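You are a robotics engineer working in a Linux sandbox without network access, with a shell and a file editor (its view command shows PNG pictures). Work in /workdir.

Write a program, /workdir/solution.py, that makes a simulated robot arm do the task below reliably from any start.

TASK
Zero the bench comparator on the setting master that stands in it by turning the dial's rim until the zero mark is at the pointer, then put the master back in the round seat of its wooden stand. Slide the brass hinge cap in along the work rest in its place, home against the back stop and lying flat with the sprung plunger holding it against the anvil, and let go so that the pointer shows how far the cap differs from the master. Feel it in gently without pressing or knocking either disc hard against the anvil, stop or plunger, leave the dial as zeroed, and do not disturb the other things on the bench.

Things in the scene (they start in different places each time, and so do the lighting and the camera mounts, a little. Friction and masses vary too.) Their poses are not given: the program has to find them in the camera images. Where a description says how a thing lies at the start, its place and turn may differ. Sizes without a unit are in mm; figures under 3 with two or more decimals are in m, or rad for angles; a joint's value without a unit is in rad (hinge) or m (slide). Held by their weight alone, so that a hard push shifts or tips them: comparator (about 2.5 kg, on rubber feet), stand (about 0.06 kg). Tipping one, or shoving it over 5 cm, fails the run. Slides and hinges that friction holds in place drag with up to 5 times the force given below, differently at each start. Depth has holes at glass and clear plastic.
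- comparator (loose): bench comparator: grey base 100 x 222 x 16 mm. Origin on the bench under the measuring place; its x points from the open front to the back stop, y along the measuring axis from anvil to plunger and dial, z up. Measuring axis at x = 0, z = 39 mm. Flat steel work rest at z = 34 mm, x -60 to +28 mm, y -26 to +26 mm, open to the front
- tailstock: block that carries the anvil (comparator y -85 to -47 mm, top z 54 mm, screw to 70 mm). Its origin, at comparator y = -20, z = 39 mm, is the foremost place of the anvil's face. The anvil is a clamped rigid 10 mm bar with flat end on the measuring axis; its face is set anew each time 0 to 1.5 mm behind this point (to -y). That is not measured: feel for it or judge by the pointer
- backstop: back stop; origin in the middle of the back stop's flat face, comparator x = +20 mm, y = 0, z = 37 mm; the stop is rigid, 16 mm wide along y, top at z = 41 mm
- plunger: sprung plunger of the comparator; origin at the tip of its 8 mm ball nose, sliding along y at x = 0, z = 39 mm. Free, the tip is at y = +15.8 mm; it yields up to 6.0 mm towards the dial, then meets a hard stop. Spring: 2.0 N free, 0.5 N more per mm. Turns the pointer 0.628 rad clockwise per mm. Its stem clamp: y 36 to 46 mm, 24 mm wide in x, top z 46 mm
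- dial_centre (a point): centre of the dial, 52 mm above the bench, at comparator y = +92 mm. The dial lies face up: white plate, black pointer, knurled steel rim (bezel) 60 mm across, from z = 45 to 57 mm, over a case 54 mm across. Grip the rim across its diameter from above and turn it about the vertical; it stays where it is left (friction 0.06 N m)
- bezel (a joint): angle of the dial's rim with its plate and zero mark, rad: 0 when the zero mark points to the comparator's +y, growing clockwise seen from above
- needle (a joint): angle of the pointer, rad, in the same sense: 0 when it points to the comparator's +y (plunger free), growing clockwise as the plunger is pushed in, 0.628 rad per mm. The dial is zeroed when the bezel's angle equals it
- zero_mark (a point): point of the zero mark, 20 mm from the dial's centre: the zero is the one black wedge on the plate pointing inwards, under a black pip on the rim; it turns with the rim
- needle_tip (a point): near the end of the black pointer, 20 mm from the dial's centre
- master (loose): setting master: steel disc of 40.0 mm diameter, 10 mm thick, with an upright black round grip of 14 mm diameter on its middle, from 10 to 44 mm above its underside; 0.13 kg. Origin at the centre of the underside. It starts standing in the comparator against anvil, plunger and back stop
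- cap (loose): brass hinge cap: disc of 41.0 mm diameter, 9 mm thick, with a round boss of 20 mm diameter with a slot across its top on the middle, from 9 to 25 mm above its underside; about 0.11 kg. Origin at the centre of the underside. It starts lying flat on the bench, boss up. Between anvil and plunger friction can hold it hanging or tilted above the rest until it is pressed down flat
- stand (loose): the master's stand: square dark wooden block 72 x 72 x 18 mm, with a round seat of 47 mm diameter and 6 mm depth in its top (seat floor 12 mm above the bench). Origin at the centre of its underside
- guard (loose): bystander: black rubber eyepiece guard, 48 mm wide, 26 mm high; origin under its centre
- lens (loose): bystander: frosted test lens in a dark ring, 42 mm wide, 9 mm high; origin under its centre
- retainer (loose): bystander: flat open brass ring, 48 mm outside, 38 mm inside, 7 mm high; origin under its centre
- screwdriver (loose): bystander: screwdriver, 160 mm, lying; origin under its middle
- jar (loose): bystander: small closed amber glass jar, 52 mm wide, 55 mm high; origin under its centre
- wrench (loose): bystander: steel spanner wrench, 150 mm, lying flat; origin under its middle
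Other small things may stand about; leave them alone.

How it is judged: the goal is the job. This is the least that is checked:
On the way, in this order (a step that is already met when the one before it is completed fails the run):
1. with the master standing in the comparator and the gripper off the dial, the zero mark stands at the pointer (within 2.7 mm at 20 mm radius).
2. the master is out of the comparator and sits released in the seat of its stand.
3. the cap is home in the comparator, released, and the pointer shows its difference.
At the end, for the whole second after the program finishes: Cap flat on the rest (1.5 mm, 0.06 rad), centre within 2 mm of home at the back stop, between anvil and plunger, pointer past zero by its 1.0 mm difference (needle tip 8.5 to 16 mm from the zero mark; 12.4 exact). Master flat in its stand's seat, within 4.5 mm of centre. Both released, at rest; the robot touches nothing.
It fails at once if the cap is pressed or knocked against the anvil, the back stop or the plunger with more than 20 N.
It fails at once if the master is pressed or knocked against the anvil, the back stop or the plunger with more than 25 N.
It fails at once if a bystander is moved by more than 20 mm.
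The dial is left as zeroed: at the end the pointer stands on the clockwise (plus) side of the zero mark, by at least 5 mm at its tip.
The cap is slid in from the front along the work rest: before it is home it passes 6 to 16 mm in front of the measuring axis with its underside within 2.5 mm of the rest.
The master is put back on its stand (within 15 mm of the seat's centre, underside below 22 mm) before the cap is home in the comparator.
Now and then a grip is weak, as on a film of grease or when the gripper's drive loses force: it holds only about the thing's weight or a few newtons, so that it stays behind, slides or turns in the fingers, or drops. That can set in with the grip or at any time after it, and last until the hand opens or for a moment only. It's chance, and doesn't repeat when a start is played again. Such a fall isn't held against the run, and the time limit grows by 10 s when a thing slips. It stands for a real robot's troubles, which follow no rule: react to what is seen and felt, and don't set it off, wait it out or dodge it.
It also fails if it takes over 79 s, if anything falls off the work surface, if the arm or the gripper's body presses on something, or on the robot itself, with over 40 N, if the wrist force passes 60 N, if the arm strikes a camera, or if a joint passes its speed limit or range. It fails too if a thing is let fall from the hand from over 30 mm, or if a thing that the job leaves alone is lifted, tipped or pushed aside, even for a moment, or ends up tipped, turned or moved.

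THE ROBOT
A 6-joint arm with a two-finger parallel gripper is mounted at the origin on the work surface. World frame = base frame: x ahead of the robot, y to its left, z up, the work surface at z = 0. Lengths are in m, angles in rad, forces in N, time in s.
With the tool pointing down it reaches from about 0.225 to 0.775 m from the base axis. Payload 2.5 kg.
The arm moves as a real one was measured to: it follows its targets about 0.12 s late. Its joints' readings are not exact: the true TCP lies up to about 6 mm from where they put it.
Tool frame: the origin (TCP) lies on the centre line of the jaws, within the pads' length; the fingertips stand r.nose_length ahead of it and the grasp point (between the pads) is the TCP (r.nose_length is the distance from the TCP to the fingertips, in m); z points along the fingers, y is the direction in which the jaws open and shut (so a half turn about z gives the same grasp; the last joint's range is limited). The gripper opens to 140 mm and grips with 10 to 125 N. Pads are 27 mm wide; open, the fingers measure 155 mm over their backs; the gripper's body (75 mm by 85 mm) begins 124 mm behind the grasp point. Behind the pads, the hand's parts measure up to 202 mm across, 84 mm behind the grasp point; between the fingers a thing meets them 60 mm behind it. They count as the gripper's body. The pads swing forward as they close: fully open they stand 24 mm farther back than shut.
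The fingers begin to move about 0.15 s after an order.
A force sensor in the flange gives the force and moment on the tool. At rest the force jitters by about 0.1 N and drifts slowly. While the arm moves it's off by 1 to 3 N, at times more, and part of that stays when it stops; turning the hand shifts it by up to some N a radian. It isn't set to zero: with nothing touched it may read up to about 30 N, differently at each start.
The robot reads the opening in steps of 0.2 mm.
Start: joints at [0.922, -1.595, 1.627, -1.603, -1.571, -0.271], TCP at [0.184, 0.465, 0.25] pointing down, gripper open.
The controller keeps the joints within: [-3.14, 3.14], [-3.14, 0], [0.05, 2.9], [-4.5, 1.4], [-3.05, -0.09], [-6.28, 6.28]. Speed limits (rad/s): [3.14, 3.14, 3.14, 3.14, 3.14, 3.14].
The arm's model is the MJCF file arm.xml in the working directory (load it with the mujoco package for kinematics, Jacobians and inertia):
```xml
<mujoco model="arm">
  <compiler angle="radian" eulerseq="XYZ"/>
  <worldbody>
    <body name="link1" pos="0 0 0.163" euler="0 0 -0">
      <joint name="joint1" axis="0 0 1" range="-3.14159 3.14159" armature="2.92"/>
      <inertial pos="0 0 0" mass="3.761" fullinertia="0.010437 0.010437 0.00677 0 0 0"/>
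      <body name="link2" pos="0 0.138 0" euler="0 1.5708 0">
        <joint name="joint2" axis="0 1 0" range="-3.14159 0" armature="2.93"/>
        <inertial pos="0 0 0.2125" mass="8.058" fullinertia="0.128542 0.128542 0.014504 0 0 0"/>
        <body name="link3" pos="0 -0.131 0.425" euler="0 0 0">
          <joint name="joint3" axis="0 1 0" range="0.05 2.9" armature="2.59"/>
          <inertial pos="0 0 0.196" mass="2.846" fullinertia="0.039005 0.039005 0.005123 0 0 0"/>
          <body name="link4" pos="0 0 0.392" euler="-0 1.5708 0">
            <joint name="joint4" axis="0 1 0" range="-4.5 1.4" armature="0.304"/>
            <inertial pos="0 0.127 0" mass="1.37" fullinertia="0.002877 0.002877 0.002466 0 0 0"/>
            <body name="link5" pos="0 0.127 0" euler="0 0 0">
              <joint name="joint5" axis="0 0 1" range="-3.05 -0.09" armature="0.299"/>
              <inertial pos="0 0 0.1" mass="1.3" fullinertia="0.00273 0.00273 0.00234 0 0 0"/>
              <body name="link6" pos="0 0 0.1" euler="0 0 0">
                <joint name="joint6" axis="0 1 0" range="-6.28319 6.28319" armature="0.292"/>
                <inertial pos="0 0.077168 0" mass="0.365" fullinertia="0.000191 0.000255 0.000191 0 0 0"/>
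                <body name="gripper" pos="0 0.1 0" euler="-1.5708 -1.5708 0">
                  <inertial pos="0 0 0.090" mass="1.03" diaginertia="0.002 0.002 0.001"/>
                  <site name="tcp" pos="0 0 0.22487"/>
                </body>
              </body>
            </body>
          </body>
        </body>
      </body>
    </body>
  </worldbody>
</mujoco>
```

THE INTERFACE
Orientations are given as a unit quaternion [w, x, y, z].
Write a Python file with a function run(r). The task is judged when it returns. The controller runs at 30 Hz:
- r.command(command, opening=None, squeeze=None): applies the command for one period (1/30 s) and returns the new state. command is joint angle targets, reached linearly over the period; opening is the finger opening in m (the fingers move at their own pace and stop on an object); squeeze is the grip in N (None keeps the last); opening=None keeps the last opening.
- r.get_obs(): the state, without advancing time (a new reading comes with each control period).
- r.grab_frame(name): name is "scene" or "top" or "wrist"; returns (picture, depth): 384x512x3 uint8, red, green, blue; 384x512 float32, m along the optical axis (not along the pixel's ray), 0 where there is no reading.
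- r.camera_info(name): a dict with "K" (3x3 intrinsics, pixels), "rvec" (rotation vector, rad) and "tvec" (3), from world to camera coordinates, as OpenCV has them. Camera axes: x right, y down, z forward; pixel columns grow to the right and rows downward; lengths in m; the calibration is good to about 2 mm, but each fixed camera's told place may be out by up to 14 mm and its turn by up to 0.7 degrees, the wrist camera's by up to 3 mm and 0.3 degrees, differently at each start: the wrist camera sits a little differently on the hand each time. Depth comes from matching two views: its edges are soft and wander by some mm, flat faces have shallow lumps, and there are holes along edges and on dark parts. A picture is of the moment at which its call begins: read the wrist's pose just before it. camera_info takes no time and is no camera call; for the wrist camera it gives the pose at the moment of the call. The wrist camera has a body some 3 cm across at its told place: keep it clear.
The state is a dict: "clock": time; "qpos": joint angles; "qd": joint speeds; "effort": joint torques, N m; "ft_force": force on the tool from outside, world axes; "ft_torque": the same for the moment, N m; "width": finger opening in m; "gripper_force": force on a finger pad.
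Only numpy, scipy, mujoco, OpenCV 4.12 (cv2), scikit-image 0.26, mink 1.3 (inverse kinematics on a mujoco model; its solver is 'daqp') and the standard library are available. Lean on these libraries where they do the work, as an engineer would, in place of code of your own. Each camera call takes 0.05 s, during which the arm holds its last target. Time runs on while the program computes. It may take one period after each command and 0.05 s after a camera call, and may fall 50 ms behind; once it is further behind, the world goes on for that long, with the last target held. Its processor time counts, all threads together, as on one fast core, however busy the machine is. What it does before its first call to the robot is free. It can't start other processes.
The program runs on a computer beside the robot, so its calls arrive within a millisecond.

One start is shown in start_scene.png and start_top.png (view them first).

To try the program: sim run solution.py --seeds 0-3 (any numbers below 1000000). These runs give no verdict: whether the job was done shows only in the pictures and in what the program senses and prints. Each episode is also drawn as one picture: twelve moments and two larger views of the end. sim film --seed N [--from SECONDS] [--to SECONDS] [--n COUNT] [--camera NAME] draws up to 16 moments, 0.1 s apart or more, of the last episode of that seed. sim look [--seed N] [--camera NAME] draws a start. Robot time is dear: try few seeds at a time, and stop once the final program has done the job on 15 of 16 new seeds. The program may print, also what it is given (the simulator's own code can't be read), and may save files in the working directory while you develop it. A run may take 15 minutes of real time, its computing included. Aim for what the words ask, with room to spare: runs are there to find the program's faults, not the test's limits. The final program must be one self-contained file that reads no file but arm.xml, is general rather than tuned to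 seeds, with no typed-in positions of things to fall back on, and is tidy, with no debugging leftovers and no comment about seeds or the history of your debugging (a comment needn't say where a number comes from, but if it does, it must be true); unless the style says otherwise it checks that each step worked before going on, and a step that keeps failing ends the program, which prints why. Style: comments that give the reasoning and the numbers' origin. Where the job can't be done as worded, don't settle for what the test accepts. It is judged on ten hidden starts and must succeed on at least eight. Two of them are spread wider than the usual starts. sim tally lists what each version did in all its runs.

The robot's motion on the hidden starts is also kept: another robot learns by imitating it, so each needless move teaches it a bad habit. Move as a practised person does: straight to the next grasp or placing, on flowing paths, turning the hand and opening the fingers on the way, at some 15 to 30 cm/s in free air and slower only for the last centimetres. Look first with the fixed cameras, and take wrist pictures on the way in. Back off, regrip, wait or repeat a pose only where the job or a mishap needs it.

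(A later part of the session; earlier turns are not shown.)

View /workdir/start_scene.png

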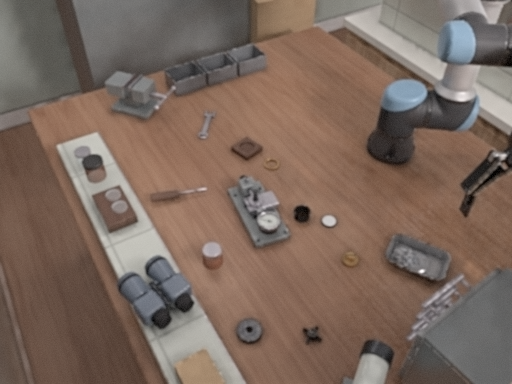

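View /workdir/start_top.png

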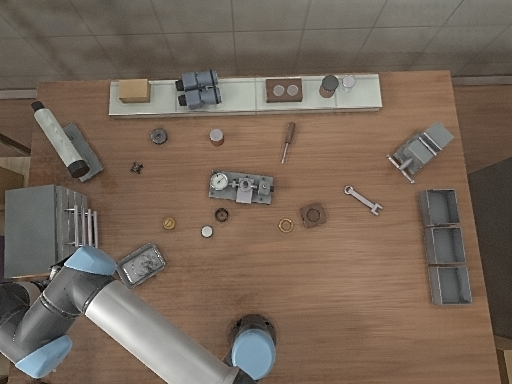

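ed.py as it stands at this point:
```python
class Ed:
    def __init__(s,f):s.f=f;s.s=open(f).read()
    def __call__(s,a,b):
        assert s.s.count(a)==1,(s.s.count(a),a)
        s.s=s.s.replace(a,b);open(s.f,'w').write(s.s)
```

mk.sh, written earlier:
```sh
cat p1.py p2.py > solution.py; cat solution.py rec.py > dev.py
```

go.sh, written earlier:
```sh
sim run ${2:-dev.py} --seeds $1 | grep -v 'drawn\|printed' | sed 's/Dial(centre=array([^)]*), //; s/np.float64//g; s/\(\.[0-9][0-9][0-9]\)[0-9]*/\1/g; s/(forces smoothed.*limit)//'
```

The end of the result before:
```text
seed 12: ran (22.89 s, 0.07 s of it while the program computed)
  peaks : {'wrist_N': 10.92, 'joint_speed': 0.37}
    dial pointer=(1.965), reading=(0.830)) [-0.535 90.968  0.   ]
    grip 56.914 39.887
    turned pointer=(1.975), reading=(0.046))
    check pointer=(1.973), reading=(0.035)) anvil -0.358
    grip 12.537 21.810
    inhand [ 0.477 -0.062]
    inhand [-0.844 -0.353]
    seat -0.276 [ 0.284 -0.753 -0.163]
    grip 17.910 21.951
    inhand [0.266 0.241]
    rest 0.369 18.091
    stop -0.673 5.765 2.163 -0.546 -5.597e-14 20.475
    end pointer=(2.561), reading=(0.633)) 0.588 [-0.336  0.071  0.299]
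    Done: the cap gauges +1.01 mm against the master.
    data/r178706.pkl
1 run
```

```bash
cd /workdir; python pl.py 178706; python - <<'E'
import pickle,numpy as np,glob
np.set_printoptions(suppress=True,precision=2,linewidth=200)
L=np.array(pickle.load(open('data/r178706.pkl','rb'))['ticks'])
for k in np.nonzero((L[1:,16]>3)&(L[:-1,16]<=3))[0]:
    print((L[k-2:k+14,[15,17,16]]*[1e3,1e3,1]).T)
for f in sorted(glob.glob('data/r*.pkl')):
    L=np.array(pickle.load(open(f,'rb'))['ticks']);print([round(L[k+10,15]*1e3,1) for k in np.nonzero((L[1:,16]>3)&(L[:-1,16]<=3))[0]])
E
```

View /workdir/a.png

```text
[[64.68 62.69 60.7  58.9  57.51 56.91 56.91 56.91 56.91 58.11 58.51 58.7  58.7  58.7  58.7  58.7 ]
 [56.   54.   52.   50.   50.   58.5  58.5  58.5  58.5  58.5  58.5  58.5  58.5  58.5  58.5  58.5 ]
 [ 0.    0.    0.   11.06 30.1  39.89 39.89 39.87 39.85 22.1  15.52 14.97 14.92 14.92 14.92 14.92]]
[[18.71 16.72 14.73 12.94 12.54 12.54 12.54 12.54 12.54 12.54 12.74 12.74 12.74 12.74 12.74 12.74]
 [10.    8.    6.    4.    4.   12.5  12.5  12.5  12.5  12.5  12.5  12.5  12.5  12.5  12.5  12.5 ]
 [ 0.    0.    0.01 14.7  21.8  21.81 21.81 21.81 21.8  21.77 20.87 20.49 20.44 20.4  20.39 20.39]]
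[[24.68 22.69 20.7  18.91 17.91 17.91 17.91 17.91 17.91 18.51 18.51 18.71 18.71 18.71 18.71 18.71]
 [16.   14.   12.   10.   10.   18.5  18.5  18.5  18.5  18.5  18.5  18.5  18.5  18.5  18.5  18.5 ]
 [ 0.    0.    0.06 10.3  21.94 21.95 21.95 21.94 21.82 16.03 13.79 13.59 13.57 13.57 13.57 13.57]]
[np.float64(56.9), np.float64(12.3), np.float64(17.7)]
[np.float64(56.9), np.float64(12.5), np.float64(17.9)]
[np.float64(56.9), np.float64(12.5), np.float64(17.9)]
[np.float64(56.9), np.float64(12.5), np.float64(17.9)]
[np.float64(57.1), np.float64(12.7), np.float64(18.1)]
[np.float64(56.9), np.float64(13.5), np.float64(17.9)]
[np.float64(56.9), np.float64(12.5), np.float64(17.9)]
[np.float64(56.9), np.float64(12.7), np.float64(17.9)]
[np.float64(56.9), np.float64(12.5), np.float64(17.9)]
[np.float64(56.9), np.float64(12.5), np.float64(17.9), np.float64(17.9)]
[np.float64(56.9), np.float64(56.9), np.float64(12.5), np.float64(17.9)]
[np.float64(58.7), np.float64(12.7), np.float64(18.7)]
```

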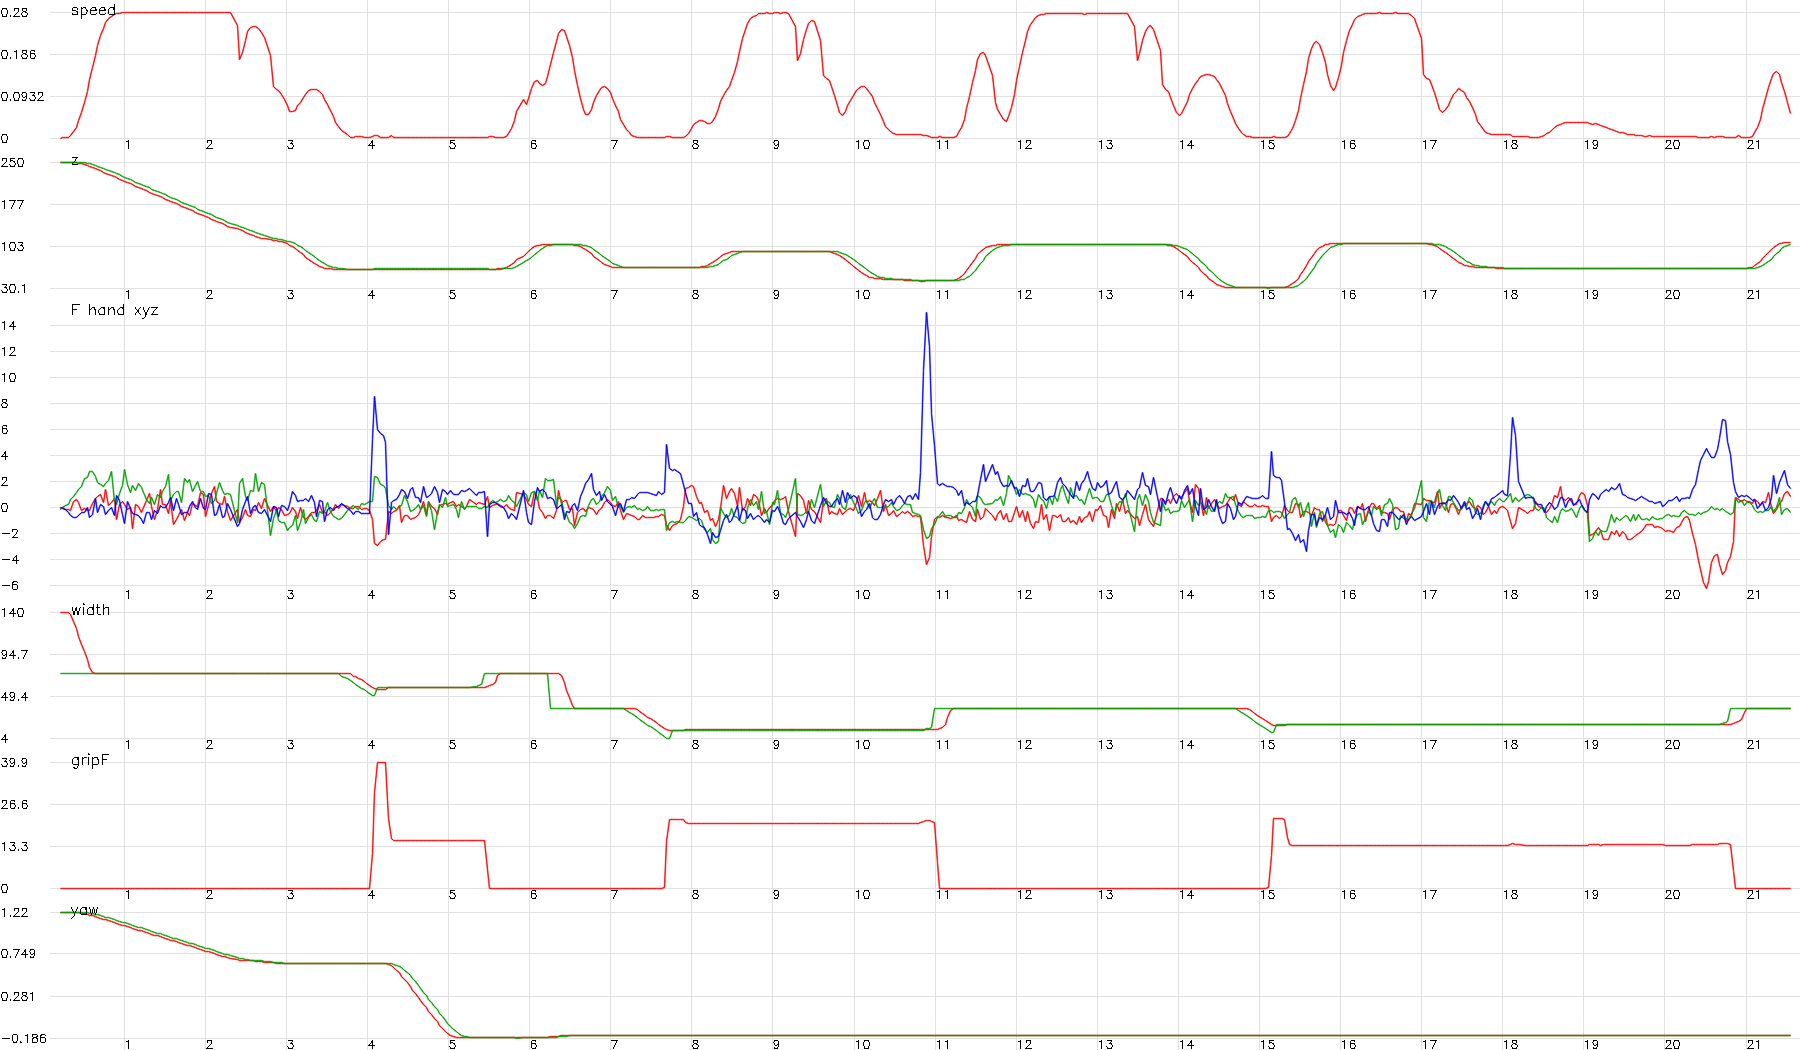

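```bash
cd /workdir; python - <<'E'
import pickle,numpy as np,glob
np.set_printoptions(suppress=True,precision=1,linewidth=220)
L=np.array(pickle.load(open('data/r174593.pkl','rb'))['ticks'])
k=np.nonzero((L[1:,16]>3)&(L[:-1,16]<=3))[0][1]
print((L[k-2:k+110:3,[0,15,16]]*[1,1e3,1]).T)
from ed import Ed
r=Ed('p2.py')
a=r.s.index("        shut = width - 10 * MM");b=r.s.index("    def release")
r(r.s[a:b],'''        for _ in range(round(0.7 / DT)):
            self.opening = max(self.opening - 0.06 * DT, width - 6 * MM)
            self.tick()
            if self.obs['gripper_force'] > 0.95 * squeeze:
                break
        width_now, force = self.obs['width'], self.obs['gripper_force']
        # The pads give by about 0.1 mm per N.
        if abs(width_now + 0.1 * MM * force - width) > 3 * MM:
            raise Mishap(f'the fingers closed to {width_now / MM:.0f} mm')
        # Hold with little closing travel left: if the thing slides to the pads' edge, they
        # cannot wedge it against a stop or squirt it away.
        self.held_width = width_now + 0.1 * MM * (force - squeeze)
        self.opening = self.held_width - MM
        print('grip', width_now / MM, force)

''')
r("if self.held_width and self.obs['width'] < self.held_width - 0.9 * MM:","if self.held_width and self.obs['width'] < self.held_width and self.obs['gripper_force'] < 1:")
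r("speed=8 * MM):","speed=6 * MM):")
r("z + sag + 2.5 * MM","z + sag + 2 * MM")
E
sh mk.sh; sh go.sh 13-20
```

```text
[[ 7.   7.1  7.2  7.3  7.4  7.5  7.6  7.7  7.8  7.9  8.   8.1  8.2  8.3  8.4  8.5  8.6  8.7  8.8  8.9  9.   9.1  9.2  9.3  9.4  9.5  9.7  9.8  9.9 10.  10.1 10.2 10.3 10.4 10.5 10.6 10.7 10.8]
 [18.7 12.9 12.5 12.5 13.5 12.3 12.3 12.3 12.3 12.3 12.3 12.3 12.3 12.3 12.3 12.3 12.3 12.3 12.3 12.3 12.3 12.3 12.3 12.3 12.3 12.3 12.3 12.3 12.3 12.3 12.3 12.3 12.3 12.3 12.3 12.3 12.3 12.3]
 [ 0.  14.5 21.9 21.8  7.2 26.3 26.3 26.3 26.3 26.3 26.3 26.3 26.3 26.3 26.3 26.3 26.3 26.3 26.3 26.3 26.3 26.3 26.3 26.3 26.3 26.3 26.3 26.3 26.3 26.3 26.3 26.3 26.3 26.3 26.3 26.3 26.3 26.3]]
seed 13: ran (23.62 s, 0.17 s of it while the program computed)
  peaks : {'wrist_N': 8.64, 'joint_speed': 0.4}
    dial pointer=(2.212), reading=(1.113)) [ 0.026 91.082  0.   ]
    grip 56.914 39.849
    turned pointer=(2.219), reading=(0.019))
    check pointer=(2.216), reading=(0.000)) anvil 0.029
    grip 12.537 21.747
    inhand [-0.409 -0.123]
    inhand [-0.528 -0.119]
    seat -0.006 [ 0.214 -0.235  0.07 ]
    grip 17.910 21.906
    inhand [0.648 0.061]
    rest 0.305 18.983
    stop -0.755 6.287 2.751 -0.580 -3.676e-14 21.366
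    end pointer=(2.806), reading=(0.598)) 0.590 [-0.282 -0.108  0.653]
    Done: the cap gauges +0.95 mm against the master.
    data/r179849.pkl
seed 14: ran (23.06 s, 0.14 s of it while the program computed)
  peaks : {'wrist_N': 12.65, 'joint_speed': 0.35}
    dial pointer=(1.703), reading=(0.560)) [-0.95  91.269  0.   ]
    grip 57.113 39.376
    turned pointer=(1.700), reading=(0.025))
    check pointer=(1.712), reading=(0.027)) anvil -0.773
    grip 12.537 21.831
    inhand [-0.954  0.127]
    inhand [-1.011 -0.534]
    seat 0.257 [0.467 0.036 0.131]
    grip 17.910 21.911
    inhand [ 0.152 -0.272]
    rest 0.298 18.225
    stop -0.816 6.331 1.978 -2.405 -3.490e-13 20.641
    end pointer=(2.305), reading=(0.629)) 0.593 [-0.214 -1.026  0.687]
    Done: the cap gauges +1.00 mm against the master.
    data/r179837.pkl
seed 15: ran (23.4 s, 0.13 s of it while the program computed)
  peaks : {'wrist_N': 8.62, 'joint_speed': 0.37}
    dial pointer=(1.769), reading=(0.625)) [-1.014 91.449  0.   ]
    grip 56.914 39.905
    turned pointer=(1.781), reading=(0.053))
    turned pointer=(1.780), reading=(0.008))
    check pointer=(1.769), reading=(-0.010)) anvil -0.681
    grip 12.537 21.773
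    inhand [12.668 40.171]
    inhand [-0.087 -0.419]
    seat -0.066 [ 0.336 -0.127 -0.036]
    grip 17.910 21.939
    inhand [-0.611 -0.556]
    rest 0.296 18.833
    stop 0.044 5.899 1.181 -4.034 1.658e-13 21.016
    end pointer=(2.384), reading=(0.604)) 0.614 [-0.496 -0.897  0.718]
    Done: the cap gauges +0.96 mm against the master.
    data/r179894.pkl
seed 16: ran (23.02 s, 0.23 s of it while the program computed)
  peaks : {'wrist_N': 9.04, 'joint_speed': 0.37}
    dial pointer=(1.716), reading=(0.555)) [-0.723 91.066  0.   ]
    grip 56.914 39.627
    turned pointer=(1.728), reading=(0.035))
    check pointer=(1.731), reading=(0.030)) anvil -0.742
    grip 12.537 21.859
    inhand [-0.39  -0.293]
    inhand [-0.417 -0.155]
    seat -0.107 [ 0.115  0.049 -0.262]
    grip 17.910 21.898
    inhand [1.947 0.029]
    rest 0.289 18.291
    stop -0.630 5.901 1.819 -0.569 -1.195e-13 20.675
    end pointer=(2.318), reading=(0.616)) 0.586 [-0.293 -0.133  0.269]
    Done: the cap gauges +0.98 mm against the master.
    data/r179826.pkl
seed 17: ran (24.12 s, 0.07 s of it while the program computed)
  peaks : {'wrist_N': 8.19, 'joint_speed': 0.37}
    dial pointer=(2.090), reading=(1.016)) [-0.053 90.856  0.   ]
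    grip 57.113 40.057
    turned pointer=(2.077), reading=(0.026))
    check pointer=(2.085), reading=(0.017)) anvil -0.178
    grip 12.736 21.669
    inhand [ 0.311 -0.494]
    inhand [0.233 0.184]
    seat -0.071 [ 0.328 -0.297  0.067]
    grip 18.108 21.966
    inhand [ 1.105 -0.683]
    rest 0.351 19.483
    stop -0.037 5.639 1.853 -2.455 5.080e-14 21.7
    end pointer=(2.680), reading=(0.620)) 0.594 [-0.056 -1.167  0.587]
    Done: the cap gauges +0.99 mm against the master.
    data/r180688.pkl
seed 18: ran (22.72 s, 0.11 s of it while the program computed)
  peaks : {'wrist_N': 8.92, 'joint_speed': 0.29}
    dial pointer=(1.415), reading=(0.307)) [-0.139 90.748  0.   ]
    grip 57.113 39.841
    turned pointer=(1.421), reading=(0.016))
    check pointer=(1.408), reading=(0.003)) anvil -1.256
    grip 12.736 21.753
    inhand [ 0.26  -0.248]
    inhand [ 0.078 -0.098]
    seat 0.107 [ 0.317 -0.373  0.093]
    grip 17.910 21.957
    inhand [-0.414 -0.48 ]
    rest 0.292 18.258
    stop 0.045 6.431 1.731 -3.389 0.016 20.475
    end pointer=(2.005), reading=(0.609)) 0.597 [-0.327 -1.04   0.663]
    Done: the cap gauges +0.97 mm against the master.
    data/r180745.pkl
seed 19: ran (24.51 s, 0.06 s of it while the program computed)
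  peaks : {'wrist_N': 11.43, 'joint_speed': 0.36}
    dial pointer=(1.999), reading=(0.882)) [ 0.516 91.2    0.   ]
    grip 56.914 39.826
    turned pointer=(1.980), reading=(-0.035))
    check pointer=(1.982), reading=(-0.041)) anvil -0.342
    grip 12.537 21.752
    inhand [ 0.252 -0.246]
    inhand [ 0.229 -0.511]
    seat -0.083 [ 0.702 -0.587 -0.037]
    grip 17.910 21.915
    inhand [-0.323 -0.423]
    rest 0.291 19.641
    stop -0.951 6.105 1.555 -4.878 0.001 22.091
    end pointer=(2.591), reading=(0.584)) 0.608 [ 0.654 -1.022  0.478]
    Done: the cap gauges +0.93 mm against the master.
    data/r180721.pkl
seed 20: ran (24.12 s, 0.17 s of it while the program computed)
  peaks : {'wrist_N': 9.28, 'joint_speed': 0.38}
    dial pointer=(1.904), reading=(0.918)) [ 0.301 91.02   0.   ]
    grip 56.914 39.738
    turned pointer=(1.912), reading=(0.000))
    check pointer=(1.906), reading=(-0.012)) anvil -0.463
    grip 12.537 21.855
    inhand [-0.132 -0.284]
    inhand [1.317 0.048]
    seat 0.087 [ 0.085 -0.621  0.008]
    grip 17.910 21.918
    inhand [ 0.953 -0.416]
    rest 0.443 19.35
    stop -0.546 5.664 2.087 -4.638 -8.505e-14 21.666
    end pointer=(2.510), reading=(0.590)) 0.603 [-0.539 -0.843  0.719]
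    Done: the cap gauges +0.94 mm against the master.
    data/r180702.pkl
8 run
```

```bash
cd /workdir; python - <<'E'
from ed import Ed
r=Ed('p2.py')
a=r.s.index("    def clear_height");b=r.s.index("    def home_in")
r(r.s[a:b],'''    def map_obstacles(self):
        """What stands on the bench, as points: from the top camera, but without the master and
        with the tailstock's screw, which is too thin for that camera's depth."""
        view = self.top_view
        points = view.points - [0, 0, view.bench_z] + self.from_top(np.zeros(4))[:3]
        keep = np.hypot(*(points[:, :2] - self.comparator[:2]).T) > 25 * MM
        keep &= points[:, 2] > self.comparator[2] + 8 * MM
        self.obstacles = np.vstack([points[keep], offset(self.comparator, 0, -66 * MM, 70 * MM)[:3]])

    def tallest(self, goal):
        """The height of the tallest thing between the hand and the goal."""
        xy, way = self.obstacles[:, :2] - self.arm.pose[:2], goal[:2] - self.arm.pose[:2]
        along = np.clip(xy @ way / max(way @ way, 1e-9), 0, 1)
        near = np.hypot(*(xy - along[:, None] * way).T) < 45 * MM  # a disc's radius, and to spare
        return self.obstacles[near, 2].max(initial=self.comparator[2] + 8 * MM)

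''')
r("max(self.clear_height(pose), pose[2] + part.top + HEADROOM) + arm.nose()","max(self.tallest(pose), pose[2] + part.top) + HEADROOM + arm.nose()")
r("self.clear_height(pose) - HEADROOM) + arm.nose()","self.tallest(pose)) + arm.nose()")
a=r.s.index("        height = self.holding(part, np.r_[pose[:2], self.clear");b=r.s.index("    def set_down")
r(r.s[a:b],'''        arm, hand = self.arm, self.hand_height(part)
        height = self.tallest(pose) + HEADROOM
        arm.rise(height + hand)
        # Once the disc is above its neighbours, the rest of the lift overlaps the way.
        arm.run_up_to(max(self.tallest(arm.pose), height - 25 * MM) + hand)
        arm.aim(self.holding(part, pose))

''')
r("gate = self.holding(part, np.r_[pose[:2], self.clear_height(pose) - HEADROOM], sag)[2]","gate = self.tallest(pose) + sag + self.hand_height(part)")
a=r.s.index("    def holding");b=r.s.index("    def on_rest")
r(r.s[a:b],'''    def hand_height(self, part):
        """Of the TCP above the underside of a held disc."""
        return part.thickness + TIP_GAP + self.arm.nose(part.knob)

    def holding(self, part, pose):
        """The hand's pose when it holds a disc that stands at this pose."""
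        return np.r_[pose[:2], pose[2] + self.hand_height(part), self.comparator[3]]

''')
r("def slide_in_hand(self, view, part, floor):","def slide_in_hand(self, view, part):")
r('''        points = view.points[view.points[:, 2] > floor] - self.arm.actual()[:3]
        x, y = rot(-self.arm.actual()[3]) @ points[:, :2].T
''','''        hand = self.arm.actual()
        points = view.points[view.points[:, 2] > self.tallest(hand) + 4 * MM] - hand[:3]
        x, y = rot(-hand[3]) @ points[:, :2].T
''')
r(", self.stand[2] + 30 * MM)",")")
r('''            underside = arm.actual()[2] - self.holding(part, np.zeros(4))[2]
            slide[:] = self.slide_in_hand(view, part, underside - 8 * MM)
            seen = self.see_comparator(view.below(underside))
''','''            slide[:] = self.slide_in_hand(view, part)
            seen = self.see_comparator(view.below(arm.actual()[2] - self.hand_height(part)))
''')
r("UP * self.holding(part, np.zeros(4))[2]","UP * self.hand_height(part)")
r('''        if early > 1.5 * MM or slide.any():
            arm.release(DISC_OPENING)
            raise Mishap('the cap has moved in the fingers')''','''        if early > 1.5 * MM or slide.any() or arm.obs['gripper_force'] < 0.5 * DISC_SQUEEZE:
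            arm.release(DISC_OPENING)
            raise Mishap('the cap is not held firmly and square')''')
r('''        self.move_disc(MASTER_PART, self.stow_master, above_it=True)
''','''        self.map_obstacles()
        self.move_disc(MASTER_PART, self.stow_master, above_it=True)
        stowed = offset(self.stand, z=SEAT_Z + MASTER_PART.top)
        self.obstacles = np.vstack([self.obstacles, stowed[:3]])
''')
r("        self.grasp_turn = 0.0\n","        self.obstacles = None\n")
r('''            self.discs[name], self.grasp_turn = pose, self.free_turn(view, part, pose)
            return offset(self.holding(part, pose), yaw=self.grasp_turn)''','''            self.discs[name] = pose
            return offset(self.holding(part, pose), yaw=self.free_turn(view, part, pose))''')
r("def locate_disc(view, part, guess, window, worst=0.45):","def locate_disc(view, part, guess, window):")
r('''    pose = locate(view, part.shape, guess, window, worst=worst)
''','''    # A disc in plain view has a misfit under 0.2; the tailstock, its nearest look-alike, 0.4.
    pose = locate(view, part.shape, guess, window, worst=0.35)
''')
r("0.25 if back else 0.15, worst=0.35)","0.25 if back else 0.15)")
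a=r.s.index("        self.squeeze = squeeze\n        self.tare()");b=r.s.index("        # Hold with little")
r(r.s[a:b],'''        self.squeeze = squeeze
        self.tare()
        for _ in range(2):
            for _ in range(round(0.7 / DT)):
                self.opening = max(self.opening - 0.06 * DT, width - 6 * MM)
                self.tick()
                if self.obs['gripper_force'] > 0.95 * squeeze:
                    break
            width_now, force = self.obs['width'], self.obs['gripper_force']
            if abs(width_now + force * PAD_GIVE - width) > 3 * MM:
                raise Mishap(f'the fingers closed to {width_now / MM:.0f} mm')
            if force > 0.7 * squeeze:
                break
            self.release(width + 6 * MM)  # it feels weak: take a fresh hold
        else:
            raise Mishap('the grip stays weak')
''')
r("width_now + 0.1 * MM * (force - squeeze)","width_now + (force - squeeze) * PAD_GIVE")
r("UP = np","PAD_GIVE = 0.08 * MM  # per N of squeeze; measured as 0.07 to 0.1 on the three things gripped\nUP = np")
E
sh mk.sh
cat > inj.py <<'E'

_rng=np.random.default_rng(int(time.time()*1e3)%2**31+os.getpid())
INJ={}
def _cmd(s,q,opening=None,squeeze=None):
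    o=s.r.get_obs();t=o['clock']
    for name,w in(('dial',.060),('master',.014),('cap',.020)):
        if name in PLAN and name not in INJ and o['gripper_force']>20 and abs(o['width']-w)<.004:
            lo,hi,dur=PLAN[name];INJ[name]=(t+_rng.uniform(lo,hi),dur,w);print('INJECT',name,round(t,2),INJ[name])
    for t0,dur,w in INJ.values():
        if t0<=t<t0+dur:opening=max(opening,w+.0006)
    return s.r.command(q,opening,squeeze)
Rec.command=_cmd
E
(cat dev.py inj.py; echo "PLAN={'dial':(.1,.3,1.0),'master':(0,.1,.7),'cap':(3.6,3.9,2.5)}") > devA.py
(cat dev.py inj.py; echo "PLAN={'master':(.8,1.9,.3),'cap':(.5,1.7,.3)}") > devB.py
sh go.sh 21-22 devA.py; sh go.sh 23-26 devB.py
```

```text
seed 21: ran (34.58 s, 0.07 s of it while the program computed)
  peaks : {'wrist_N': 8.28, 'joint_speed': 0.44}
    dial pointer=(1.712), reading=(0.647)) [-0.314 91.511  0.   ]
    INJECT dial 4.08 (4.190, 1.0, 0.06)
    grip 56.914 40.087
    turned pointer=(1.714), reading=(0.623))
    grip 56.914 40.000
    turned pointer=(1.717), reading=(0.033))
    check pointer=(1.706), reading=(0.030)) anvil -0.783
    grip 12.537 21.859
    INJECT master 9.4 (9.425, 0.7, 0.014)
    Moving the master: it slipped out of the fingers. 10.333
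    grip 12.537 21.852
    inhand [-0.123 -0.396]
    inhand [ 0.102 -0.435]
    seat -0.255 [ 0.141 -0.328  0.096]
    grip 17.910 21.909
    INJECT cap 20.53 (24.376, 2.5, 0.02)
    inhand [-0.171 -0.289]
    rest 0.372 23.016
    stop -4.007 2.982 1.835 -2.948 -4.453e-13 26.2
    Moving the cap: the back stop was not felt where it should be. 26.466
    grip 17.910 22.331
    rest -0.195 30.116
    stop -1.390 6.013 2.000 -5.045 -3.351e-13 32.366
    end pointer=(2.318), reading=(0.625)) 0.612 [-0.371 -1.882  0.602]
    Done: the cap gauges +1.00 mm against the master.
    data/r183031.pkl
seed 22: ran (35.78 s, 0.07 s of it while the program computed)
  peaks : {'wrist_N': 8.91, 'joint_speed': 0.46}
    dial pointer=(1.863), reading=(0.702)) [-0.104 90.947  0.   ]
    INJECT dial 3.88 (4.099, 1.0, 0.06)
    grip 56.914 40.216
    turned pointer=(1.852), reading=(0.622))
    grip 56.914 40.101
    turned pointer=(1.857), reading=(0.007))
    check pointer=(1.867), reading=(0.008)) anvil -0.525
    grip 12.736 21.784
    INJECT master 9.23 (9.301, 0.7, 0.014)
    Moving the master: it slipped out of the fingers. 10.233
    grip 12.736 21.779
    inhand [ 0.847 -0.499]
    inhand [ 1.129 -0.323]
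    seat -0.010 [ 0.174 -0.774  0.097]
    grip 18.108 21.925
    INJECT cap 21.53 (25.227, 2.5, 0.02)
    inhand [-0.902 -0.382]
    rest 0.235 24.15
    stop -4.081 1.998 1.414 -1.468 4.661e-13 27.3
    Moving the cap: the back stop was not felt where it should be. 27.566
    grip 18.108 22.283
    rest -0.033 31.15
    stop -1.137 7.072 2.840 -4.203 -1.311e-13 33.366
    end pointer=(2.462), reading=(0.621)) 0.595 [ 0.359 -0.737  0.685]
    Done: the cap gauges +0.99 mm against the master.
    data/r183261.pkl
2 run
seed 23: ran (17.19 s, 0.21 s of it while the program computed)
  peaks : {'wrist_N': 49.82, 'joint_speed': 0.38}
    dial pointer=(1.677), reading=(0.656)) [-0.842 91.176  0.   ]
    grip 57.113 39.633
    turned pointer=(1.687), reading=(-0.005))
    check pointer=(1.673), reading=(-0.011)) anvil -0.835
    grip 12.736 21.670
    INJECT master 7.49 (9.014, 0.3, 0.014)
    inhand [ 0.833 -0.651]
    inhand [ 0.604 -0.479]
    Moving the master: it slipped out of the fingers. 9.525
    Moving the master: the master is not in sight. 14.658
    Moving the master: the hand met something. 15.825
    Moving the master: the hand met something. 15.858
    Moving the master: the hand met something. 15.891
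    Stopped: moving the master failed 5 times.
    data/r183999.pkl
seed 24: ran (29.97 s, 0.18 s of it while the program computed)
  peaks : {'wrist_N': 10.12, 'joint_speed': 0.37}
    dial pointer=(1.755), reading=(0.630)) [ 0.42  91.367  0.   ]
    grip 56.914 39.556
    turned pointer=(1.781), reading=(0.009))
    check pointer=(1.787), reading=(0.006)) anvil -0.654
    grip 12.537 21.862
    INJECT master 6.93 (8.030, 0.3, 0.014)
    inhand [ 0.006 -0.044]
    Moving the master: it slipped out of the fingers. 8.533
    grip 12.537 21.859
    inhand [-1.318 -0.178]
    seat -0.079 [-0.193  0.066  0.029]
    grip 17.910 21.924
    INJECT cap 19.15 (20.843, 0.3, 0.02)
    inhand [1.196 0.082]
    Moving the cap: it slipped out of the fingers. 21.366
    grip 17.910 22.027
    rest 0.455 25.166
    stop -0.945 5.848 2.341 -3.894 0.002 27.583
    end pointer=(2.362), reading=(0.608)) 0.575 [ 0.375 -0.544  0.559]
    Done: the cap gauges +0.97 mm against the master.
    data/r184474.pkl
seed 25: ran (31.0 s, 0.13 s of it while the program computed)
  peaks : {'wrist_N': 8.45, 'joint_speed': 0.41}
    dial pointer=(2.295), reading=(1.117)) [-0.376 90.782  0.   ]
    grip 56.914 39.652
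    turned pointer=(2.323), reading=(0.028))
    check pointer=(2.308), reading=(0.022)) anvil 0.176
    grip 12.537 21.811
    INJECT master 7.55 (8.725, 0.3, 0.014)
    inhand [-29.544  60.025]
    Moving the master: it slipped out of the fingers. 9.266
    grip 12.537 21.891
    inhand [-0.12   0.424]
    inhand [-1.247  0.442]
    seat 0.242 [-0.026  0.288 -0.101]
    grip 17.910 21.898
    INJECT cap 18.8 (19.801, 0.3, 0.02)
    Moving the cap: it slipped out of the fingers. 20.333
    grip 17.910 21.897
    inhand [-0.207  0.4  ]
    rest 0.431 26.333
    stop -0.911 6.894 3.220 0.171 -7.401e-14 28.75
    end pointer=(2.894), reading=(0.608)) 0.586 [-0.063  0.124  0.541]
    Done: the cap gauges +0.97 mm against the master.
    data/r184525.pkl
seed 26: ran (30.28 s, 0.13 s of it while the program computed)
  peaks : {'wrist_N': 22.12, 'joint_speed': 0.35}
    dial pointer=(1.546), reading=(0.437)) [-0.382 90.837  0.   ]
    grip 56.914 39.794
    turned pointer=(1.552), reading=(0.034))
    check pointer=(1.544), reading=(0.016)) anvil -1.041
    grip 12.537 21.919
    INJECT master 6.95 (8.793, 0.3, 0.014)
    inhand [ 0.403 -0.071]
    inhand [0.465 0.053]
    Moving the master: it slipped out of the fingers. 9.316
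    Moving the master: the hand met something. 9.55
    grip 12.537 21.934
    inhand [-4.541 -1.441]
    inhand [-0.048 -0.135]
    seat 0.050 [ 0.023  0.614 -0.119]
    grip 17.910 21.887
    INJECT cap 17.88 (19.007, 0.3, 0.02)
    Moving the cap: it slipped out of the fingers. 19.566
    grip 17.910 21.896
    inhand [ 1.775 -0.239]
    rest -1.311 25.916
    stop 0.101 6.306 1.664 -3.547 9.858e-14 28.033
    end pointer=(2.146), reading=(0.610)) 0.602 [-0.084 -0.95   0.668]
    Done: the cap gauges +0.97 mm against the master.
    data/r184705.pkl
4 run
```

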